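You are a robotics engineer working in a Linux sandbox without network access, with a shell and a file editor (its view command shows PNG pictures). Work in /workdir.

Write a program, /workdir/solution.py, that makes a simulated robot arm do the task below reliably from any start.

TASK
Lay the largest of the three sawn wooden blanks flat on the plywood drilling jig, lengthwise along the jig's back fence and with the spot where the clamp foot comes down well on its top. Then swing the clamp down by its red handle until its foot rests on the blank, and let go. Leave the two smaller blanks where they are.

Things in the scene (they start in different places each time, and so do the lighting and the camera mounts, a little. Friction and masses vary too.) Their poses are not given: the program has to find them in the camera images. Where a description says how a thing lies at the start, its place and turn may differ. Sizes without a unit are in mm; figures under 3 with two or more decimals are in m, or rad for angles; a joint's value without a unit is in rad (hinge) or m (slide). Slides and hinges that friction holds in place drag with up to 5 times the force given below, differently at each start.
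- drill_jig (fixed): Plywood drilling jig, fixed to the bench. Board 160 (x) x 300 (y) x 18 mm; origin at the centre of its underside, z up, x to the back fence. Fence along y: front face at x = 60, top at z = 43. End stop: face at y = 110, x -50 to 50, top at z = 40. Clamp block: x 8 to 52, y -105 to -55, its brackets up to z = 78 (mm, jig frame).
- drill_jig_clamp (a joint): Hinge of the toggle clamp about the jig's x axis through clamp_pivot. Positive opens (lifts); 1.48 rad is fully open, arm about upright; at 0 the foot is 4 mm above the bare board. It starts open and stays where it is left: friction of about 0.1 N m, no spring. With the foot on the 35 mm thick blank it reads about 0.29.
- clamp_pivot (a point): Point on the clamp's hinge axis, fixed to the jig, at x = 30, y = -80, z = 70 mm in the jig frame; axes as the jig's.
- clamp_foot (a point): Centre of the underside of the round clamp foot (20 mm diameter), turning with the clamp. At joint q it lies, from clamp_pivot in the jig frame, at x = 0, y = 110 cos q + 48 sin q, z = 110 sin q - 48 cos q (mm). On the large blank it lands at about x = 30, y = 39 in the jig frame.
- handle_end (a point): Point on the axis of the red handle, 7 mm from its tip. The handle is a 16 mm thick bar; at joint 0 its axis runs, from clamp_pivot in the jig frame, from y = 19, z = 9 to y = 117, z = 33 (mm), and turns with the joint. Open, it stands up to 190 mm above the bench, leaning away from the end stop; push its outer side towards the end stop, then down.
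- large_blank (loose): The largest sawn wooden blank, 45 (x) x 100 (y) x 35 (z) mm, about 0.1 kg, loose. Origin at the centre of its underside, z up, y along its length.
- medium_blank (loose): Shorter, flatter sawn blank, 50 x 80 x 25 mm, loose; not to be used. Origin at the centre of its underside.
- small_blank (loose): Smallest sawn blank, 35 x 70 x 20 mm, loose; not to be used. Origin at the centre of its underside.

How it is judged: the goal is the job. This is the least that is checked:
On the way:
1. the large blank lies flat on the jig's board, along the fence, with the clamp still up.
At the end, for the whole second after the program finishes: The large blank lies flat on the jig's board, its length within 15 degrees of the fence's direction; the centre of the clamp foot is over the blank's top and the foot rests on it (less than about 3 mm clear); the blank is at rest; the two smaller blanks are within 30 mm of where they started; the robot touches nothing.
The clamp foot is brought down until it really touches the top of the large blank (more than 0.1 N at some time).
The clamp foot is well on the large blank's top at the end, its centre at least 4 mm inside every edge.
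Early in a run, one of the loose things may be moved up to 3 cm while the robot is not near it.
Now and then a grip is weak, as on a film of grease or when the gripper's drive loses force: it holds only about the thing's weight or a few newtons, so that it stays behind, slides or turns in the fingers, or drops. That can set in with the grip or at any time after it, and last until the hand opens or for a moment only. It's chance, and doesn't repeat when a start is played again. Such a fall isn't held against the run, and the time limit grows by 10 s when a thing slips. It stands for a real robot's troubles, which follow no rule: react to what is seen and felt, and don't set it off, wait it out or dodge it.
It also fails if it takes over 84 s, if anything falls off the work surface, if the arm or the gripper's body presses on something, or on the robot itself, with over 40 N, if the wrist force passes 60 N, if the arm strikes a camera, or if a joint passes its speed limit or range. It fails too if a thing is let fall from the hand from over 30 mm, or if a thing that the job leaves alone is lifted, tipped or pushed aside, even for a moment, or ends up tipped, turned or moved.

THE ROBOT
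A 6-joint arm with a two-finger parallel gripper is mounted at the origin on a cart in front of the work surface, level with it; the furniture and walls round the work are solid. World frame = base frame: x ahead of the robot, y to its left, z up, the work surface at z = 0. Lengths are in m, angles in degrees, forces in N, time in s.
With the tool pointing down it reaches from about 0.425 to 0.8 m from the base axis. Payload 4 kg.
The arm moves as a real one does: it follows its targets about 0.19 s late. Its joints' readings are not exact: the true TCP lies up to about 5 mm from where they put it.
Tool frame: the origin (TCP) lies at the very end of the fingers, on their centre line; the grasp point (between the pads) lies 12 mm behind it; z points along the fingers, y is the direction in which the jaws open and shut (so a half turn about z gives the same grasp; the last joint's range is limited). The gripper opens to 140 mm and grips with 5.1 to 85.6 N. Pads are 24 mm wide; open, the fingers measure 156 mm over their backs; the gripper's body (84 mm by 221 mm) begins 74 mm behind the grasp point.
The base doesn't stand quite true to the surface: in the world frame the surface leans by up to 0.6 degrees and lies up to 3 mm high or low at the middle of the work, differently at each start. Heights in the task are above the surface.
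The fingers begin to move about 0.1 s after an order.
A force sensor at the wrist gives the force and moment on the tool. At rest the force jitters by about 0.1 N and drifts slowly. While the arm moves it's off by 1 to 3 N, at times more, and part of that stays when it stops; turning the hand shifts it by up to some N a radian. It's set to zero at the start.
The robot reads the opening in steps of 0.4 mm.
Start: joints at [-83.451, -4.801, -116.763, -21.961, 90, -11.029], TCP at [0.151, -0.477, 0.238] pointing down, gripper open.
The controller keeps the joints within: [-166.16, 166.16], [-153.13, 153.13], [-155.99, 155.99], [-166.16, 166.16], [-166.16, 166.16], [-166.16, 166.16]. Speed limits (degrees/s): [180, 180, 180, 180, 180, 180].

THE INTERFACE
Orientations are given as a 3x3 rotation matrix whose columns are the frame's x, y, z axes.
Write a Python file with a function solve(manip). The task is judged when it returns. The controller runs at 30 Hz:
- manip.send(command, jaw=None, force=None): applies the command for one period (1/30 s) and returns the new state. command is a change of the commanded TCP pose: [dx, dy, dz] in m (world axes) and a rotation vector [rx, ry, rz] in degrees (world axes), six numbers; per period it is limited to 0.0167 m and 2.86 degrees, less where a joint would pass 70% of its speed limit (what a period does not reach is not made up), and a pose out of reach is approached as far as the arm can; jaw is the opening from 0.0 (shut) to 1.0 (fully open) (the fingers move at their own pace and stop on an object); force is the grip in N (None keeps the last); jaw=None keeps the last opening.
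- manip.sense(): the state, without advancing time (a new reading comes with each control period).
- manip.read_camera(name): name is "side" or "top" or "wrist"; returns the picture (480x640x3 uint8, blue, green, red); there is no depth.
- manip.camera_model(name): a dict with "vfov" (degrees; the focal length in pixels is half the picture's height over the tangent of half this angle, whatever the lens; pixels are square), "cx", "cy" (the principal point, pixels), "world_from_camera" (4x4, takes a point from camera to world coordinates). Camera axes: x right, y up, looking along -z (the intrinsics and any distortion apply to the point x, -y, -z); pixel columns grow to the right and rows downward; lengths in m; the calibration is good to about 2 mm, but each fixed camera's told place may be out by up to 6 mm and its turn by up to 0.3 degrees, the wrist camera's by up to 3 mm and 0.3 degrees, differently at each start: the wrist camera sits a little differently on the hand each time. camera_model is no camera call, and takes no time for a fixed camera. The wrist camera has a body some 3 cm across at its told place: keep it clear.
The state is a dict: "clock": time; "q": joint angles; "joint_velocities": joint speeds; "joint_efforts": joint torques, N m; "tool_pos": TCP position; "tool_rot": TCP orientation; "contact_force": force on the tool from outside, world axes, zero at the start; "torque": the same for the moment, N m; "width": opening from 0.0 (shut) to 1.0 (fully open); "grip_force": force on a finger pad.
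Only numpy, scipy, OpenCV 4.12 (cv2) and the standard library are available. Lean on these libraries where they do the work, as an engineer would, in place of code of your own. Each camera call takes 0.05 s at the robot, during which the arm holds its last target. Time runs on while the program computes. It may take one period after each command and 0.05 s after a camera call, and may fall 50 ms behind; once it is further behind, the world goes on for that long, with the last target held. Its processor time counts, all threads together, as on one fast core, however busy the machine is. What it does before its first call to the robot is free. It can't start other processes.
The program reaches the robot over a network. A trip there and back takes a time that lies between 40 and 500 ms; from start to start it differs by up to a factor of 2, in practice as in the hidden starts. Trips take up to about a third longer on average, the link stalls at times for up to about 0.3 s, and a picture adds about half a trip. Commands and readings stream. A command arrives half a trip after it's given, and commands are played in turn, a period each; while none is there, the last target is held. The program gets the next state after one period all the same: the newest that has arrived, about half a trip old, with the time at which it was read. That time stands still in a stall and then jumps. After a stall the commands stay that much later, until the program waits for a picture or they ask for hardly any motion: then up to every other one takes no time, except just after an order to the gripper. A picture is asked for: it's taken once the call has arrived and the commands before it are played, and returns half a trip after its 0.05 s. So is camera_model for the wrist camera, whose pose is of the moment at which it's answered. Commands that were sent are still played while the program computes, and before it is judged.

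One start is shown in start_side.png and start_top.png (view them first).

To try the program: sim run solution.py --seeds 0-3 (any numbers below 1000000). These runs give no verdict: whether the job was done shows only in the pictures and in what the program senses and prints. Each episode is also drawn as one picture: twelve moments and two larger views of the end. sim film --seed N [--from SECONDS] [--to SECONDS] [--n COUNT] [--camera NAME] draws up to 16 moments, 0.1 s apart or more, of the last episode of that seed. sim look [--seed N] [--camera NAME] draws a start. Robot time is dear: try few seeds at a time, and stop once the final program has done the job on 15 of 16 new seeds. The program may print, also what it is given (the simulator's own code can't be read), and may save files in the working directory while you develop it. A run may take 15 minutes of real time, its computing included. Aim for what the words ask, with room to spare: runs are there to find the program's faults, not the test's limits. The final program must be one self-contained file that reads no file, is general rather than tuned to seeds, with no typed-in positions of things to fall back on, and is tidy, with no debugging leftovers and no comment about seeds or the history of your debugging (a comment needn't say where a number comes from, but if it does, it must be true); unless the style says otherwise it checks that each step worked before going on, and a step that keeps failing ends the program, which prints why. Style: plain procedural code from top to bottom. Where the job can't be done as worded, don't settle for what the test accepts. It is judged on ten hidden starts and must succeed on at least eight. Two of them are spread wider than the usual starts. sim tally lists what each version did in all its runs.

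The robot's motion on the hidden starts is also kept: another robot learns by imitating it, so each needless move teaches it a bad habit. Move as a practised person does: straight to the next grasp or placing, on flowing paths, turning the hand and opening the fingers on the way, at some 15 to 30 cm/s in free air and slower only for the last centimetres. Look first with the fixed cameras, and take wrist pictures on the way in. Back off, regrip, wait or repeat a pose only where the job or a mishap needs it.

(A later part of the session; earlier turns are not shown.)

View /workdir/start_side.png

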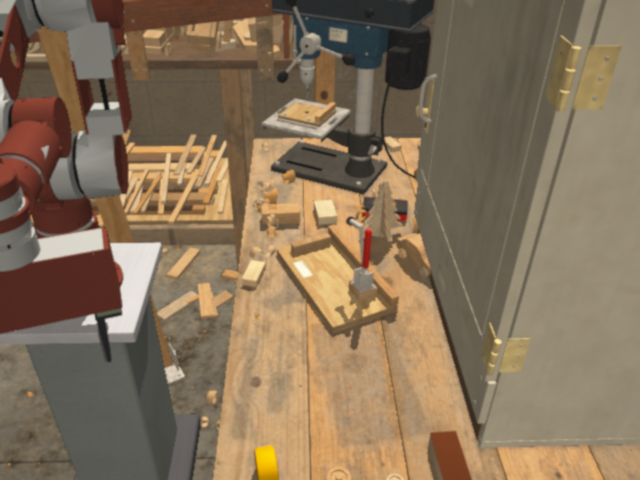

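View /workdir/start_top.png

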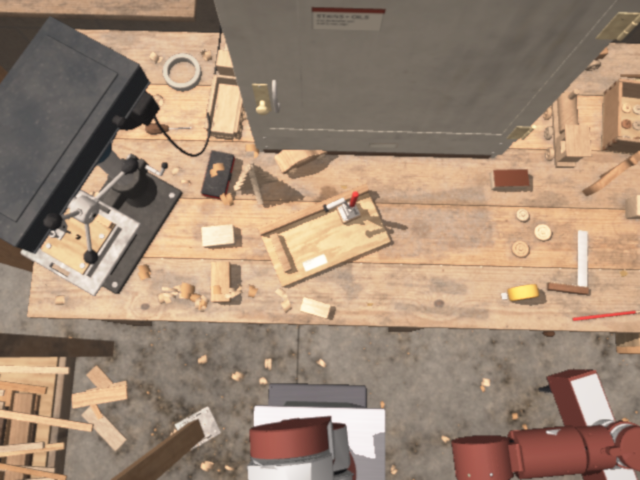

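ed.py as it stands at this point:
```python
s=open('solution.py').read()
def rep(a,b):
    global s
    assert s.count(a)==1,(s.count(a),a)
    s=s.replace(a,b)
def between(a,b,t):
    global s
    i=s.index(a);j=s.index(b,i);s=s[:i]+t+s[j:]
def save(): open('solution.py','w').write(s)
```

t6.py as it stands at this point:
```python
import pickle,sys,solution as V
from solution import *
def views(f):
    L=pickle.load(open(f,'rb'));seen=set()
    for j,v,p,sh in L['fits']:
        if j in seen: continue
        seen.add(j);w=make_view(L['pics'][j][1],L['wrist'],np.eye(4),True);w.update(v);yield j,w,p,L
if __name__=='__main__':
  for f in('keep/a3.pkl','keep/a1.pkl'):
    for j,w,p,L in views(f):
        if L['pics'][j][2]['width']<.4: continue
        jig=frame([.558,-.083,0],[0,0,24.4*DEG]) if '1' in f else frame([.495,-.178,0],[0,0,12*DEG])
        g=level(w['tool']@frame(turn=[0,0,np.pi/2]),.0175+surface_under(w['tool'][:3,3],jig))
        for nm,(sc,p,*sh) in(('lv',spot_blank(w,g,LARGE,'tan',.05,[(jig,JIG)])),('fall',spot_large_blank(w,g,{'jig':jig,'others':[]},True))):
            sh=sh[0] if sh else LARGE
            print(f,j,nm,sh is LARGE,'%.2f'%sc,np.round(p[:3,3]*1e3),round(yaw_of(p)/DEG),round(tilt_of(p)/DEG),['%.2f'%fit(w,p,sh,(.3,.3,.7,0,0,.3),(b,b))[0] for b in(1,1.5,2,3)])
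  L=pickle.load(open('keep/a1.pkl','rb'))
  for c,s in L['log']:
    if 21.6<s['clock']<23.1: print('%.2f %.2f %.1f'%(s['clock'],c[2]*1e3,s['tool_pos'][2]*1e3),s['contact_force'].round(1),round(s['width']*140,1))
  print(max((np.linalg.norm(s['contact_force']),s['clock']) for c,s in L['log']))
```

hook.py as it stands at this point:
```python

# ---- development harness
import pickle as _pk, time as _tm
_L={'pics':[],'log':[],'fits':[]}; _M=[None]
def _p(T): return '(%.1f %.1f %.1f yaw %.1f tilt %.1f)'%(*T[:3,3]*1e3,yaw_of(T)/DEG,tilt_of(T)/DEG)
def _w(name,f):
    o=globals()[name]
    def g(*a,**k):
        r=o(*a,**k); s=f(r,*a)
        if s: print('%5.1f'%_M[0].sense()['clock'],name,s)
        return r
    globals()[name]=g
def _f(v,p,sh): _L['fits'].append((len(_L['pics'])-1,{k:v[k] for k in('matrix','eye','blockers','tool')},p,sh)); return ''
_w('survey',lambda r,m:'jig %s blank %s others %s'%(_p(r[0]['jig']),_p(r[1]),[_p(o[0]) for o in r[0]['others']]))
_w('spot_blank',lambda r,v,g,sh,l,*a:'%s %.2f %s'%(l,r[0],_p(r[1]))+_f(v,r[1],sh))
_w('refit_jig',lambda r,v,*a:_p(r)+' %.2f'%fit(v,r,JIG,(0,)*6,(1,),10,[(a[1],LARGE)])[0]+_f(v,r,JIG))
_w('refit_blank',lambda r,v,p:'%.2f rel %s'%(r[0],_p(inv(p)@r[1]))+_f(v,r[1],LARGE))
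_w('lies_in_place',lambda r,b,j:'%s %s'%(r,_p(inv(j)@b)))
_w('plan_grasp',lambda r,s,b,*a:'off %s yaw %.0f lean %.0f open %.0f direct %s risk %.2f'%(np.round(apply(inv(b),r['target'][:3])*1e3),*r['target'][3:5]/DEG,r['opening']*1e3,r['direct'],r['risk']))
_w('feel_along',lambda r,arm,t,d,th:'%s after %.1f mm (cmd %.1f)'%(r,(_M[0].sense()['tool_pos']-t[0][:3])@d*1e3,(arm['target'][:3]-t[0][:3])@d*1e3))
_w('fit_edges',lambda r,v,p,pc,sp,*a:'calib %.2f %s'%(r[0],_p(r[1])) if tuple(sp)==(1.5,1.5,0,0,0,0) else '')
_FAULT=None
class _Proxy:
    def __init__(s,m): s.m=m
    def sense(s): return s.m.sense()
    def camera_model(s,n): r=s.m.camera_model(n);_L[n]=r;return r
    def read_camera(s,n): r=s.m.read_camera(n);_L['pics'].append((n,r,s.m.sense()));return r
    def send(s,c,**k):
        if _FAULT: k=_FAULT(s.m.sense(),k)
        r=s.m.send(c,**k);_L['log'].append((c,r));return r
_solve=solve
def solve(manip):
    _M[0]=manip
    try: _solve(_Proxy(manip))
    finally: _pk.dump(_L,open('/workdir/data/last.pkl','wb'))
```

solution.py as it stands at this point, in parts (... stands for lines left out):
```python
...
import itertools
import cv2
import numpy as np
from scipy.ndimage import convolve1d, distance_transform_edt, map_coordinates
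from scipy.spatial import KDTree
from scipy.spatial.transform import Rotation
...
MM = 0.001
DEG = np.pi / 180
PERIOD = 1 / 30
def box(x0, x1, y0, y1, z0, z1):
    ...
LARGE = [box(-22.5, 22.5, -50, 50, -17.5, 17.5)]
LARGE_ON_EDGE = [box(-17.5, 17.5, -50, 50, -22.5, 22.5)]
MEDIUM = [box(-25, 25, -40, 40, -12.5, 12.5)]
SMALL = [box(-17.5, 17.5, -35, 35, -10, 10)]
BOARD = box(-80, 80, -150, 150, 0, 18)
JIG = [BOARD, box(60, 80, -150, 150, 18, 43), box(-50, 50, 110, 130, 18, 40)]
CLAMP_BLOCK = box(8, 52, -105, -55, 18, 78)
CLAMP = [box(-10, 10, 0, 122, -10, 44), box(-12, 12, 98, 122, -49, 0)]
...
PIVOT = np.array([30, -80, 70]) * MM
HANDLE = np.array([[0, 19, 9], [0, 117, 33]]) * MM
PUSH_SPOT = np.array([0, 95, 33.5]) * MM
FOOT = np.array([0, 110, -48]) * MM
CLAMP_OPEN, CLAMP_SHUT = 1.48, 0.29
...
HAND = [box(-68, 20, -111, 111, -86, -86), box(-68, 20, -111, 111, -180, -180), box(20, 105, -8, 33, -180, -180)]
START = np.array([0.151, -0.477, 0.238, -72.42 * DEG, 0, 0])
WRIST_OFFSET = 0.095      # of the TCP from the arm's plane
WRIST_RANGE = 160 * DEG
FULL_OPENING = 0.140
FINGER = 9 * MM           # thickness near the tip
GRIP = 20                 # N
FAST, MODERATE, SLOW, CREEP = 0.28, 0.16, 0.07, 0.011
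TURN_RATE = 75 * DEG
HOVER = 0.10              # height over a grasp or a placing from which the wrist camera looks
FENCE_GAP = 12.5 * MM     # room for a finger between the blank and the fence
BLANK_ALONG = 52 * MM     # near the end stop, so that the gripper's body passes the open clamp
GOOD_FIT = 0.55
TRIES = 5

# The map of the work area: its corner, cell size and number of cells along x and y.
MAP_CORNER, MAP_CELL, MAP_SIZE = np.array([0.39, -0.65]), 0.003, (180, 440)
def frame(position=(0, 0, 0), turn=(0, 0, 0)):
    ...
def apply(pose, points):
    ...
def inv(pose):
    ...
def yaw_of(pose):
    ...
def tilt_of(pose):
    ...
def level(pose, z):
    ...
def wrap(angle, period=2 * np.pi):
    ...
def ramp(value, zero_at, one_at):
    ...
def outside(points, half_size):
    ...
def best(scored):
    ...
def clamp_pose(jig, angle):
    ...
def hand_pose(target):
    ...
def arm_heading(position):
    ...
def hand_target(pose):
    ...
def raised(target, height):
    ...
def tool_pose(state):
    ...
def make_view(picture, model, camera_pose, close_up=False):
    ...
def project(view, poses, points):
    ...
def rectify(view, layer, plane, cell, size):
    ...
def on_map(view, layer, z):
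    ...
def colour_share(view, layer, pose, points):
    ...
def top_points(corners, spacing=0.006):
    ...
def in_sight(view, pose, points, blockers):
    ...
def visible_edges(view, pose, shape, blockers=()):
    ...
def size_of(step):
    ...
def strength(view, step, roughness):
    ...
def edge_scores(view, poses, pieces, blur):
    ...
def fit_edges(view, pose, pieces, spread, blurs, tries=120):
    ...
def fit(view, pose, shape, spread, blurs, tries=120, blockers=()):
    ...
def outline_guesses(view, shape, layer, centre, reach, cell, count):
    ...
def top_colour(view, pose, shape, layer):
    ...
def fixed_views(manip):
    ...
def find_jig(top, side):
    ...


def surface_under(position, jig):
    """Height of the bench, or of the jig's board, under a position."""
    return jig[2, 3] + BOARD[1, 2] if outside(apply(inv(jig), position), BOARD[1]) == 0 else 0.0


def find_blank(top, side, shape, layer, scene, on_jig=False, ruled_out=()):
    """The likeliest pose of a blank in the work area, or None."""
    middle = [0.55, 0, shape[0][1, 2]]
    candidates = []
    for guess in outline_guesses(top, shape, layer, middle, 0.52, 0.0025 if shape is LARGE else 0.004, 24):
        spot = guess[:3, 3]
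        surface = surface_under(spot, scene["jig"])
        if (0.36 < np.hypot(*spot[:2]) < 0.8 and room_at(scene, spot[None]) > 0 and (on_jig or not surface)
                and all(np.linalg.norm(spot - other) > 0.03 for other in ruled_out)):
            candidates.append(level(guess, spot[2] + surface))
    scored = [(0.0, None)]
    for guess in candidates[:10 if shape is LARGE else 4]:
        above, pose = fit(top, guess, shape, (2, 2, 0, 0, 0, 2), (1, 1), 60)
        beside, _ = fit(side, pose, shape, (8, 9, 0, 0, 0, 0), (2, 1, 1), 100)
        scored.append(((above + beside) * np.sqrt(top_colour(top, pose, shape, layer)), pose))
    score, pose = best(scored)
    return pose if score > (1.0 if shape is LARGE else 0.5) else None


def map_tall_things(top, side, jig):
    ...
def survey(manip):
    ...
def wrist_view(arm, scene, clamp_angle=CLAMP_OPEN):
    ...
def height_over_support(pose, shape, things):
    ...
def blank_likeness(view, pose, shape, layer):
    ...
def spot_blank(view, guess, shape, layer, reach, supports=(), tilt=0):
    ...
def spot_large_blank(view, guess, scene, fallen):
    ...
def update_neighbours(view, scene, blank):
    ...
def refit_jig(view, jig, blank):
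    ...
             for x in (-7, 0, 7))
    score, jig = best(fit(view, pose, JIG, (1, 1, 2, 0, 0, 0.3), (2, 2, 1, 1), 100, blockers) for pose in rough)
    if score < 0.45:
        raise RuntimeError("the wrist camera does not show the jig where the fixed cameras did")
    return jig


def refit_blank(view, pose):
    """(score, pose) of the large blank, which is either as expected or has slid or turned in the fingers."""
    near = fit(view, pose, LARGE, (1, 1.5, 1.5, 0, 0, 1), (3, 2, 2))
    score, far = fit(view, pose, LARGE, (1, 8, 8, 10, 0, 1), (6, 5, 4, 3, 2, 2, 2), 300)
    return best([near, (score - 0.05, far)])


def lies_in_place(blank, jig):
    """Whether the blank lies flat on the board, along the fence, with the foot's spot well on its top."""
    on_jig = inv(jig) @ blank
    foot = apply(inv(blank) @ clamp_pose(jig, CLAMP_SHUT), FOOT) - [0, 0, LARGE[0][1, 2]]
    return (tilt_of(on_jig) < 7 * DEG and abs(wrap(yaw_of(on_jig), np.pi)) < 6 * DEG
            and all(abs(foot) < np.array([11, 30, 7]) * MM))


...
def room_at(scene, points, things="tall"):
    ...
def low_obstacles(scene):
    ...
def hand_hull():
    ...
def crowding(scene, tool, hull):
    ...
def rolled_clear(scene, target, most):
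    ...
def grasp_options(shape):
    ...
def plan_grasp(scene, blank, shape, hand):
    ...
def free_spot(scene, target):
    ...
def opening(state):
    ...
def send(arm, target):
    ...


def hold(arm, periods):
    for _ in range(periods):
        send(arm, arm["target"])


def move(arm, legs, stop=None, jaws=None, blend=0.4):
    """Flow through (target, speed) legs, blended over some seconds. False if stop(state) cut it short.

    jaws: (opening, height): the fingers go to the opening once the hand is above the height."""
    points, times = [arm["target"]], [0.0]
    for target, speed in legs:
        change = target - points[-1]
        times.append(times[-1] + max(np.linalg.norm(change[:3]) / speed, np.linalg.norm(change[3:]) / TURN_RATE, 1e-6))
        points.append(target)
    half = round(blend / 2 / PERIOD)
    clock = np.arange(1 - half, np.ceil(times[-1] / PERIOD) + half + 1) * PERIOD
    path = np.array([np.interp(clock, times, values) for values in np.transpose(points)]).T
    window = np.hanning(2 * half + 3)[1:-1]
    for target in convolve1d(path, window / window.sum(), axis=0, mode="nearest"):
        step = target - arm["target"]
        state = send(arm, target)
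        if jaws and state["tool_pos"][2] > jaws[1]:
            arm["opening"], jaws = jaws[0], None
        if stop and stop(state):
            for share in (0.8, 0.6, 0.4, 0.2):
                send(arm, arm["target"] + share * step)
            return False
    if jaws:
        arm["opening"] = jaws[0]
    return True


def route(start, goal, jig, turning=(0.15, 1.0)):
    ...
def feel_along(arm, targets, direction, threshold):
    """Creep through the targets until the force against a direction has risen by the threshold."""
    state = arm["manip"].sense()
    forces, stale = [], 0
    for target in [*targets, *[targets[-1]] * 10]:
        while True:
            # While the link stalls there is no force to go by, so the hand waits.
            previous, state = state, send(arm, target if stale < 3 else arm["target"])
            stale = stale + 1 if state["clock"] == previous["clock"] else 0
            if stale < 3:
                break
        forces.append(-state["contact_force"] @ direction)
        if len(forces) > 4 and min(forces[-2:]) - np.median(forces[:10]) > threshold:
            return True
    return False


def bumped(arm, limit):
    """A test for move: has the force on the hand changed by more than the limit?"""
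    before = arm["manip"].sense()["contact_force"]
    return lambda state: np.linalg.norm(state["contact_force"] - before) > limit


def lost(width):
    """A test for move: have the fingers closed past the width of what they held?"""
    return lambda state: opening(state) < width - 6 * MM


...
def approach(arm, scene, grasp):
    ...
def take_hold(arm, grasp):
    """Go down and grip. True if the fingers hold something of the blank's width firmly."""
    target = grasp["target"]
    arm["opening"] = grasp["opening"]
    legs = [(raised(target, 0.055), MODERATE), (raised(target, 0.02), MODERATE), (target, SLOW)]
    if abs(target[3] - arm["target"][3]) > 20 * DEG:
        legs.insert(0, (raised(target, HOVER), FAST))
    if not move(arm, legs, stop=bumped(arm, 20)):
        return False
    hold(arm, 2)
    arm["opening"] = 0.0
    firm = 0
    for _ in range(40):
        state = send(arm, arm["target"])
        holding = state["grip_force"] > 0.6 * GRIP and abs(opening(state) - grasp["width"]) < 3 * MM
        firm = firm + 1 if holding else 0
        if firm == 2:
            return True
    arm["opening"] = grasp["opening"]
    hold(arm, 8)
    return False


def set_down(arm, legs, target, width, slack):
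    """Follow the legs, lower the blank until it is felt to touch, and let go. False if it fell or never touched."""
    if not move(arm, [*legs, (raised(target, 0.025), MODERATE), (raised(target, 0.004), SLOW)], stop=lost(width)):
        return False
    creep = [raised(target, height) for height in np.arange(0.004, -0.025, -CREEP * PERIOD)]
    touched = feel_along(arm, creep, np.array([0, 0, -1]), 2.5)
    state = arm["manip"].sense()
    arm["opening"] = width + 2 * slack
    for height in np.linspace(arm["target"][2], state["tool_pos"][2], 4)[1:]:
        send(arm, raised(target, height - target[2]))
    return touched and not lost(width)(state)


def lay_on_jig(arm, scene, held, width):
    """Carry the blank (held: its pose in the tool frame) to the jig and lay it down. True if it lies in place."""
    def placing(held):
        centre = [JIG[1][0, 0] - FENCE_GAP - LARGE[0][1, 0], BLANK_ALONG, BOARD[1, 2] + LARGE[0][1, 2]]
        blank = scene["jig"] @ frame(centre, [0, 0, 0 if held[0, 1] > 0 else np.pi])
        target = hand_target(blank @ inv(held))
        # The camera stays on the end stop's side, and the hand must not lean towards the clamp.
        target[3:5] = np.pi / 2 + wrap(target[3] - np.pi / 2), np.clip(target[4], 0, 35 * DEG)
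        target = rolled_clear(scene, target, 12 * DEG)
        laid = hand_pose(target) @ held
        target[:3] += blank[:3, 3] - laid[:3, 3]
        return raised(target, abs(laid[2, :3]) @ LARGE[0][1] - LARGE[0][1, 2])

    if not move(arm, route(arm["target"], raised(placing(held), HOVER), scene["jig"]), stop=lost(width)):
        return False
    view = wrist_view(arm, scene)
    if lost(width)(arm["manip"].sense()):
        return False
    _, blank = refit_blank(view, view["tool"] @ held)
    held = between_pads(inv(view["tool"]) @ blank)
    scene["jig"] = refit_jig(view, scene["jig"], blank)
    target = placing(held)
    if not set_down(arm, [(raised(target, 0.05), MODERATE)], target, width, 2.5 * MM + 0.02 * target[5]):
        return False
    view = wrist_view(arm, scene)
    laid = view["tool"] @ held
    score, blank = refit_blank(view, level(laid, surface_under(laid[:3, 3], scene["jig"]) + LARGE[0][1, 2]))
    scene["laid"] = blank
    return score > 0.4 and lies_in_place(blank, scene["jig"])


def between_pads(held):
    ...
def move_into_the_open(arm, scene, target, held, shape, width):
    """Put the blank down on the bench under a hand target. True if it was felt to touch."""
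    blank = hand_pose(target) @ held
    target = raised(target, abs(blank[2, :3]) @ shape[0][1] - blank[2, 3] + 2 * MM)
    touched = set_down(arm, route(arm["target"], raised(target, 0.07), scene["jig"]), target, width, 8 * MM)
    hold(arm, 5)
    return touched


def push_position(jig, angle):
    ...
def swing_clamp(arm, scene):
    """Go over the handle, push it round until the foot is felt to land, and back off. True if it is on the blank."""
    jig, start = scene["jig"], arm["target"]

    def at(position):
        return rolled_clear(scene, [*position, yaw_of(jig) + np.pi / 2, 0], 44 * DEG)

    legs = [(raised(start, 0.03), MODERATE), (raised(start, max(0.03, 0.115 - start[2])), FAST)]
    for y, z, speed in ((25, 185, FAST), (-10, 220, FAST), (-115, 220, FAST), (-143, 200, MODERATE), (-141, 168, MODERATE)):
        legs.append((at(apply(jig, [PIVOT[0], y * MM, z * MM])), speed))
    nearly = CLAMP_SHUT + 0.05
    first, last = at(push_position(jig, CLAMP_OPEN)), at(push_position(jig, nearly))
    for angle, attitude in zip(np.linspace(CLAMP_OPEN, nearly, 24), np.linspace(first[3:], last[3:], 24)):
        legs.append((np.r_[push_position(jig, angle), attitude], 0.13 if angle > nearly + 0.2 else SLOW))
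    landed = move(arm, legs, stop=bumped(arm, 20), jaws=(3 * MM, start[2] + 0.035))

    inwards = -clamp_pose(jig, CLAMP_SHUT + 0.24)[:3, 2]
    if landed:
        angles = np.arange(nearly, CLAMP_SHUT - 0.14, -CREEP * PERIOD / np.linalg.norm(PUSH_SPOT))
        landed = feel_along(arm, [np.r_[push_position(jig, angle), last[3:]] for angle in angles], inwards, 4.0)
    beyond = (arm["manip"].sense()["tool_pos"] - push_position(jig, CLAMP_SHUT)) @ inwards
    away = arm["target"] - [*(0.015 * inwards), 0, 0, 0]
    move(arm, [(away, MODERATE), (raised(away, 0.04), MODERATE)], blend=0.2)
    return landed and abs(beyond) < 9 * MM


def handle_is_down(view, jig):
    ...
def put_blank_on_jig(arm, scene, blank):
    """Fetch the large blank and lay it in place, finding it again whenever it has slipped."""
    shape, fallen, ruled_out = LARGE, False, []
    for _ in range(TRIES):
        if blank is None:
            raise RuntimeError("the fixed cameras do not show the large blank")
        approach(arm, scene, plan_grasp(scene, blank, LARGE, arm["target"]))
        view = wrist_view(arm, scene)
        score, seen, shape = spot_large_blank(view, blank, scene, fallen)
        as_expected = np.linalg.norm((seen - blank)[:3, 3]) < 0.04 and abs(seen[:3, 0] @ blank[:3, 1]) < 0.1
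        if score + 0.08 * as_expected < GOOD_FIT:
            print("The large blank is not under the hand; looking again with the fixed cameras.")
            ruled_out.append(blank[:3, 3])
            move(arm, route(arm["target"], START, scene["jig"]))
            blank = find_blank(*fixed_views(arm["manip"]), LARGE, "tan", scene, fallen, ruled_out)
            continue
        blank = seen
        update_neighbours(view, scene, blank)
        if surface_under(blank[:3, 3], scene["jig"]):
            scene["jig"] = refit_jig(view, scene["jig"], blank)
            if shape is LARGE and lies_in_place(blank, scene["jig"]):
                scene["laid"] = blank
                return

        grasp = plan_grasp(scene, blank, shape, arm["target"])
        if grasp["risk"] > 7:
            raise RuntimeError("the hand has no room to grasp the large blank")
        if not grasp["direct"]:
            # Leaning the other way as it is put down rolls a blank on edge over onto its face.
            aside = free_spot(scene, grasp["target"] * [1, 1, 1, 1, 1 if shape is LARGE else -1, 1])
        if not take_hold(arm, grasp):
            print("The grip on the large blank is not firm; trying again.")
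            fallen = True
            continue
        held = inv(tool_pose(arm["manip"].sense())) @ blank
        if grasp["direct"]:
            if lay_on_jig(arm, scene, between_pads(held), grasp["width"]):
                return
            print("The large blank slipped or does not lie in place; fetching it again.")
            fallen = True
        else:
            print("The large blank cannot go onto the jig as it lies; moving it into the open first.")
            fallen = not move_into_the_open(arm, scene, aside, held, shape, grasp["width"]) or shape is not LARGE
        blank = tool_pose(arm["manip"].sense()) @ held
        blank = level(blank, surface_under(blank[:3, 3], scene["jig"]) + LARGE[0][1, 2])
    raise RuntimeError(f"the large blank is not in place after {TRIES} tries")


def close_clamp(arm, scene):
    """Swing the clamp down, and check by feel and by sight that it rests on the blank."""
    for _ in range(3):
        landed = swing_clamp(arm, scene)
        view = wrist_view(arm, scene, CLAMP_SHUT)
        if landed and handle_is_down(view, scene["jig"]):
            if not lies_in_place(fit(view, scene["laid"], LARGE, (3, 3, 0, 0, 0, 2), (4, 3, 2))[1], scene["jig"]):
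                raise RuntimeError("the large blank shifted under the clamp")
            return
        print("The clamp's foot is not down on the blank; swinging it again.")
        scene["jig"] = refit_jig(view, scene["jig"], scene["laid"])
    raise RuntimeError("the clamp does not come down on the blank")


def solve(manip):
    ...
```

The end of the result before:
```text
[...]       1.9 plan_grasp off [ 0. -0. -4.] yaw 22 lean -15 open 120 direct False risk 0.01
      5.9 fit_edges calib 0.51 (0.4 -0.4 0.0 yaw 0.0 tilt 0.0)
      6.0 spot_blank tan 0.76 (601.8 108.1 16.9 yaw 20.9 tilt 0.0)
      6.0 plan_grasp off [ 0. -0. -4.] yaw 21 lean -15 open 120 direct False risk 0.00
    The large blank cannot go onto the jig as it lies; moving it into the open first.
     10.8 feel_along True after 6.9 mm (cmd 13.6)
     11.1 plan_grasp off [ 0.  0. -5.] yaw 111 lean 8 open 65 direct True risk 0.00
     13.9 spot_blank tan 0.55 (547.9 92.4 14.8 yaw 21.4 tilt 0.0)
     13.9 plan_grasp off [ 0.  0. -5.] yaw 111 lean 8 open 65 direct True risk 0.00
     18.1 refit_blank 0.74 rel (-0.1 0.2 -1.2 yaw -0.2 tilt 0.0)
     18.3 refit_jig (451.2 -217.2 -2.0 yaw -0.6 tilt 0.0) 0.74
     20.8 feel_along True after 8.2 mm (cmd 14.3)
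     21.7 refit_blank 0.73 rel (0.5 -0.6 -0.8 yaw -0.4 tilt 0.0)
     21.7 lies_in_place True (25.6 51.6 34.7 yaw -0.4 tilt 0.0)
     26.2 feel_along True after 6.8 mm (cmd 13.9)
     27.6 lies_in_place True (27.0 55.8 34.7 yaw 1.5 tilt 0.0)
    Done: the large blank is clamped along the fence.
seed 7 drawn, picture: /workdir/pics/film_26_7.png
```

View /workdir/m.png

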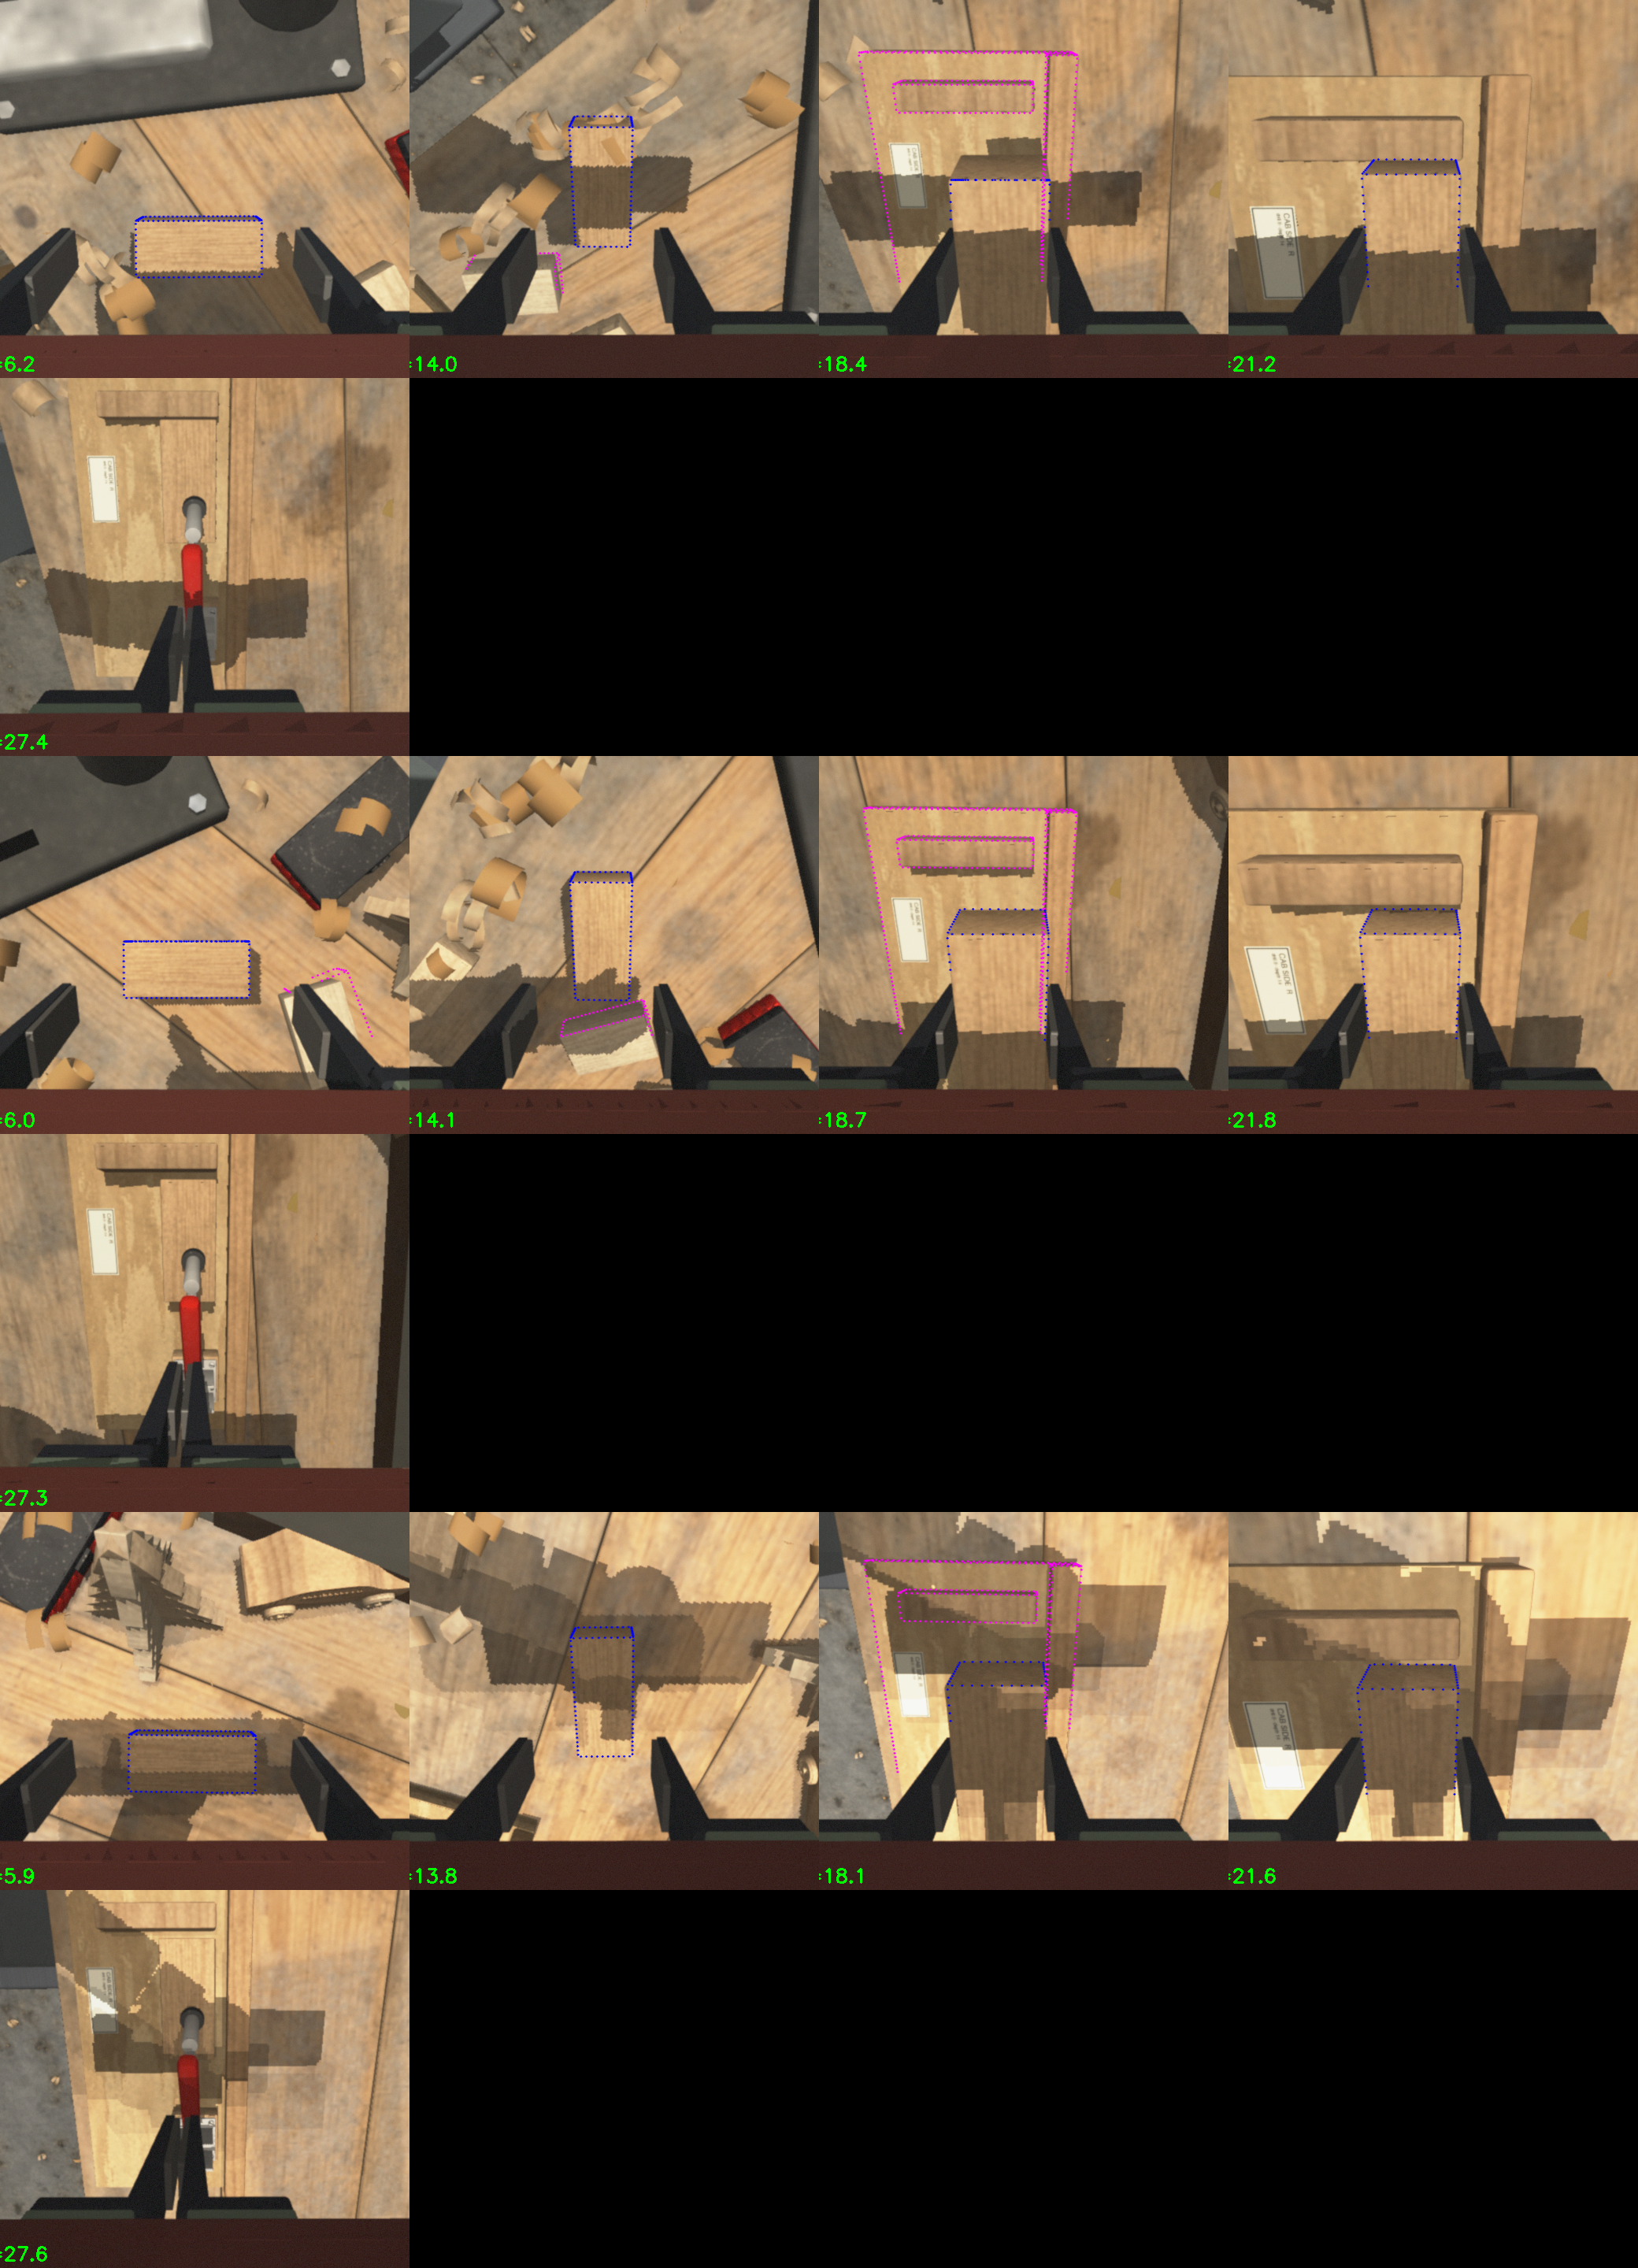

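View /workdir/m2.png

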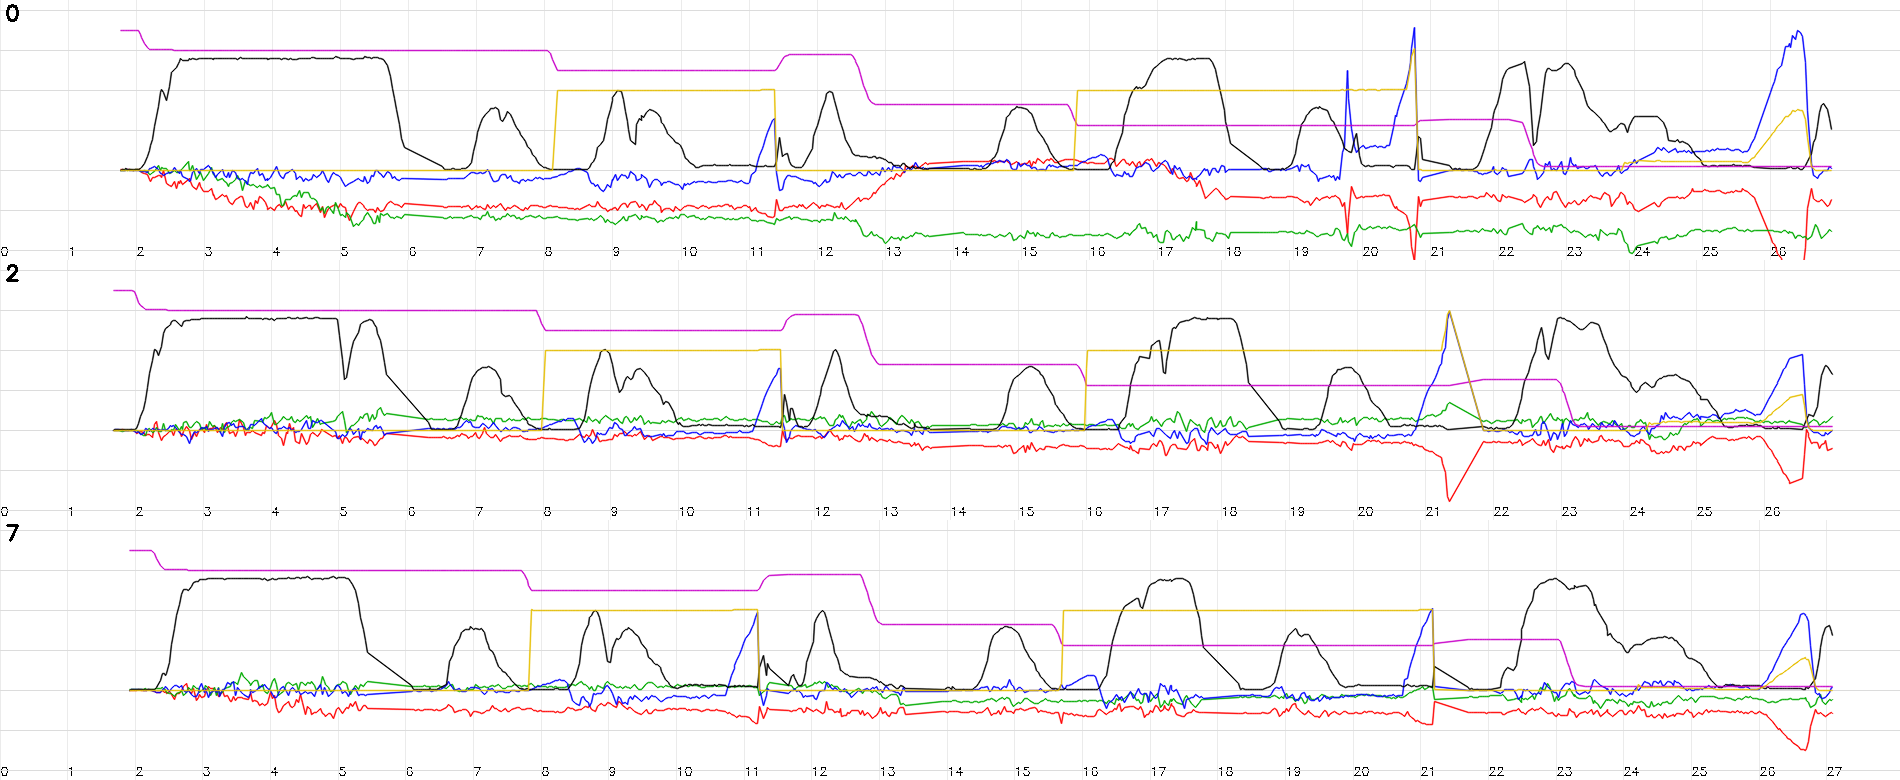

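```bash
cd /workdir; for s in 0 2 7; do cp data/r_$s.pkl keep/b$s.pkl; done; python3 - <<'E'
from ed import *
rep('0.07, 0.011','0.06, 0.008')
between('def refit_blank','def lies_in_place','''def refit_blank(view, pose, loose):
    """(score, pose) of the large blank. Only if it is not as expected is it sought with the loose spread."""
    near = fit(view, pose, LARGE, (1, 1.5, 1.5, 0, 0, 1), (3, 2, 2))
    if near[0] > GOOD_FIT + 0.1:
        return near
    _, far = fit(view, pose, LARGE, loose, (6, 5, 4, 3, 2), 400)
    score, far = fit(view, far, LARGE, np.array(loose) / 5, (3, 2, 2))
    risen = far[2, 3] - pose[2, 3] > 6 * MM
    return near if risen else best([near, (score - 0.08, far)])


''')
rep('refit_blank(view, view["tool"] @ held)','refit_blank(view, view["tool"] @ held, (1, 8, 8, 12, 0, 1))')
rep('''    score, blank = refit_blank(view, level(laid, surface_under(laid[:3, 3], scene["jig"]) + LARGE[0][1, 2]))
    scene["laid"] = blank
    return score > 0.4 and lies_in_place(blank, scene["jig"])''','''    score, scene["laid"] = refit_blank(view, come_to_rest(laid, scene["jig"]), (3, 6, 1, 0, 0, 3))
    return score > 0.45 and lies_in_place(scene["laid"], scene["jig"])''')
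rep('''    laid = view["tool"] @ held
    score, scene["laid"] = refit_blank(view, come_to_rest(laid,''','''    score, scene["laid"] = refit_blank(view, come_to_rest(view["tool"] @ held,''')
rep('''        blank = tool_pose(arm["manip"].sense()) @ held
        blank = level(blank, surface_under(blank[:3, 3], scene["jig"]) + LARGE[0][1, 2])''','''        blank = come_to_rest(tool_pose(arm["manip"].sense()) @ held, scene["jig"])''')
rep('''def find_blank(''','''def come_to_rest(blank, jig):
    """The large blank's pose once it lies flat on what is under it."""
    return level(blank, surface_under(blank[:3, 3], jig) + LARGE[0][1, 2])


def find_blank(''')
rep('LARGE, (3, 3, 0, 0, 0, 2), (4, 3, 2))[1]','LARGE, (1.5, 2, 0, 0, 0, 2), (3, 2, 2))[1]')
rep('''def move(arm''','''def recoil(arm):
    """Quickly take back the way by which the target is ahead of the hand."""
    back = np.r_[arm["manip"].sense()["tool_pos"], arm["target"][3:]]
    steps = int(np.linalg.norm(back - arm["target"]) / 0.011) + 1
    for target in np.linspace(arm["target"], back, steps + 1)[1:]:
        send(arm, target)


def move(arm''')
rep('''            for share in (0.8, 0.6, 0.4, 0.2):
                send(arm, arm["target"] + share * step)
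''','''            if step[2] < -0.1 * MM:
                recoil(arm)
            else:
                for share in (0.75, 0.5, 0.25):
                    send(arm, arm["target"] + share * step)
''')
rep('''> threshold:
            return True''','''> threshold:
            recoil(arm)
            return True''')
rep('width - 6 * MM','width - 4 * MM')
between('    hold(arm, 2)\n    arm["opening"] = 0.0','def lay_on_jig','''    hold(arm, 2)
    for _ in range(2):
        state = shut_fingers(arm, grasp["opening"])
        on_blank = abs(opening(state) - grasp["width"]) < 3 * MM
        if on_blank and state["grip_force"] > GRIP / 2:
            return True
        arm["opening"] = grasp["opening"]
        hold(arm, 14)
        if not on_blank:
            break
        print("The grip feels weak; gripping anew.")
    return False


def shut_fingers(arm, from_opening):
    """Close the fingers, and return the state once they have stopped."""
    arm["opening"] = 0.0
    since = arm["manip"].sense()
    for _ in range(60):
        state = send(arm, arm["target"])
        if abs(opening(state) - opening(since)) > 0.5 * MM or opening(state) > from_opening - 2 * MM:
            since = state
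        if state["clock"] - since["clock"] > (0.04 if state["grip_force"] > GRIP / 2 else 0.25):
            break
    return state


def set_down(arm, legs, target, width, slack):
    """Follow the legs, lower the blank until it is felt to touch, and let go. False if it fell on the way."""
    is_lost, is_bumped = lost(width), bumped(arm, 15)
    legs = [*legs, (raised(target, 0.03), MODERATE), (raised(target, 0.004), SLOW)]
    move(arm, legs, stop=lambda state: is_lost(state) or is_bumped(state))
    if is_lost(arm["manip"].sense()):
        return False
    creep = [raised(arm["target"], -way) for way in np.arange(0, arm["target"][2] - target[2] + 0.02, CREEP * PERIOD)]
    if not feel_along(arm, creep, np.array([0, 0, -1]), 2.0):
        raise RuntimeError("the blank meets nothing where it should be put down")
    still_held = not is_lost(arm["manip"].sense())
    arm["opening"] = width + 2 * slack
    return still_held


''')
rep('''    touched = set_down(arm, route(arm["target"], raised(target, 0.07), scene["jig"]), target, width, 8 * MM)
    hold(arm, 5)
    return touched''','''    placed = set_down(arm, route(arm["target"], raised(target, 0.07), scene["jig"]), target, width, 8 * MM)
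    hold(arm, 4)
    return placed''')
rep('True if it was felt to touch.','False if it fell on the way.')
rep('''    before = arm["manip"].sense()["contact_force"]
    return lambda state: np.linalg.norm(state["contact_force"] - before) > limit''','''    forces = [arm["manip"].sense()["contact_force"]] * 15

    def test(state):
        forces.append(state["contact_force"])
        return np.linalg.norm(forces[-1] - forces[-15]) > limit
    return test''')
rep('changed by more than the limit?','changed by more than the limit within half a second?')
rep('inwards, 4.0)','inwards, 3.5)')
rep('nearly = CLAMP_SHUT + 0.05','nearly = CLAMP_SHUT + 0.04')
rep(', blend=0.2)',')')
rep(''', jaws=None, blend=0.4):
    """Flow through (target, speed) legs, blended over some seconds.''',''', jaws=None):
    """Flow through (target, speed) legs, rounding the corners.''')
rep('round(blend / 2','round(BLEND / 2')
rep('HOVER = 0.10 ','BLEND = 0.4               # s over which a change of speed or direction is spread\nHOVER = 0.10 ')
save()
E
sed -i "s/_w('refit_blank',lambda r,v,p:/_w('refit_blank',lambda r,v,p,l:/" hook.py
cat > t9.py <<'E'
from t6 import *
import glob
for f in sorted(glob.glob('keep/b*.pkl')):
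    L=pickle.load(open(f,'rb'));mount=inv(tool_pose(L['pics'][0][2]))@L['wrist']['world_from_camera'];o=[]
    for n,im,s in L['pics'][2:-1]:
        half=s['width']*70
        corners = np.array([[12, half + 6, 0], [12, half, 0], [-12, half, 0], [-12, half, -35]]) * MM
        pieces = np.array([np.linspace(a, b, 7)[1:-1] * [1, side, 1] for side in (1, -1) for a, b in zip(corners, corners[1:])])
        sc,e=fit_edges(make_view(im,L['wrist'],mount,True),frame(),pieces,(1.5,1.5,0,0,0,0),(3,3,2,2))
        o.append('w%.0f %.2f (%.1f %.1f)'%(2*half,sc,*e[:2,3]*1e3))
    print(f,np.round(mount[:3,3]*1e3,1),' | '.join(o))
E
python3 t9.py
```

```text
keep/b0.pkl [  84.8   12.6 -182. ] w120 0.71 (-1.5 0.9) | w65 0.87 (-1.6 0.6) | w45 0.61 (-3.1 2.2) | w50 0.76 (0.8 0.4)
keep/b1.pkl [  84.7   12.6 -182. ] w65 0.89 (-0.8 -2.2) | w45 0.69 (-0.0 -1.4) | w50 0.77 (-0.4 -2.7)
keep/b2.pkl [  84.8   12.6 -182. ] w120 0.85 (-0.7 1.0) | w65 0.85 (-1.2 0.2) | w45 0.59 (-2.7 1.0) | w50 0.83 (-1.3 0.1)
keep/b3.pkl [  84.8   12.6 -182. ] w65 0.82 (1.0 -0.3) | w45 0.70 (-0.6 2.0) | w50 0.84 (0.7 -0.7)
keep/b7.pkl [  84.8   12.5 -182. ] w120 0.74 (0.5 -0.6) | w65 0.87 (0.2 -0.8) | w45 0.67 (-0.4 -0.6) | w50 0.78 (0.5 -1.2)
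keep/b9.pkl [  84.8   12.6 -182. ] w65 0.86 (0.6 1.3) | w45 0.57 (-0.1 2.2) | w50 0.82 (-0.6 1.2)
```

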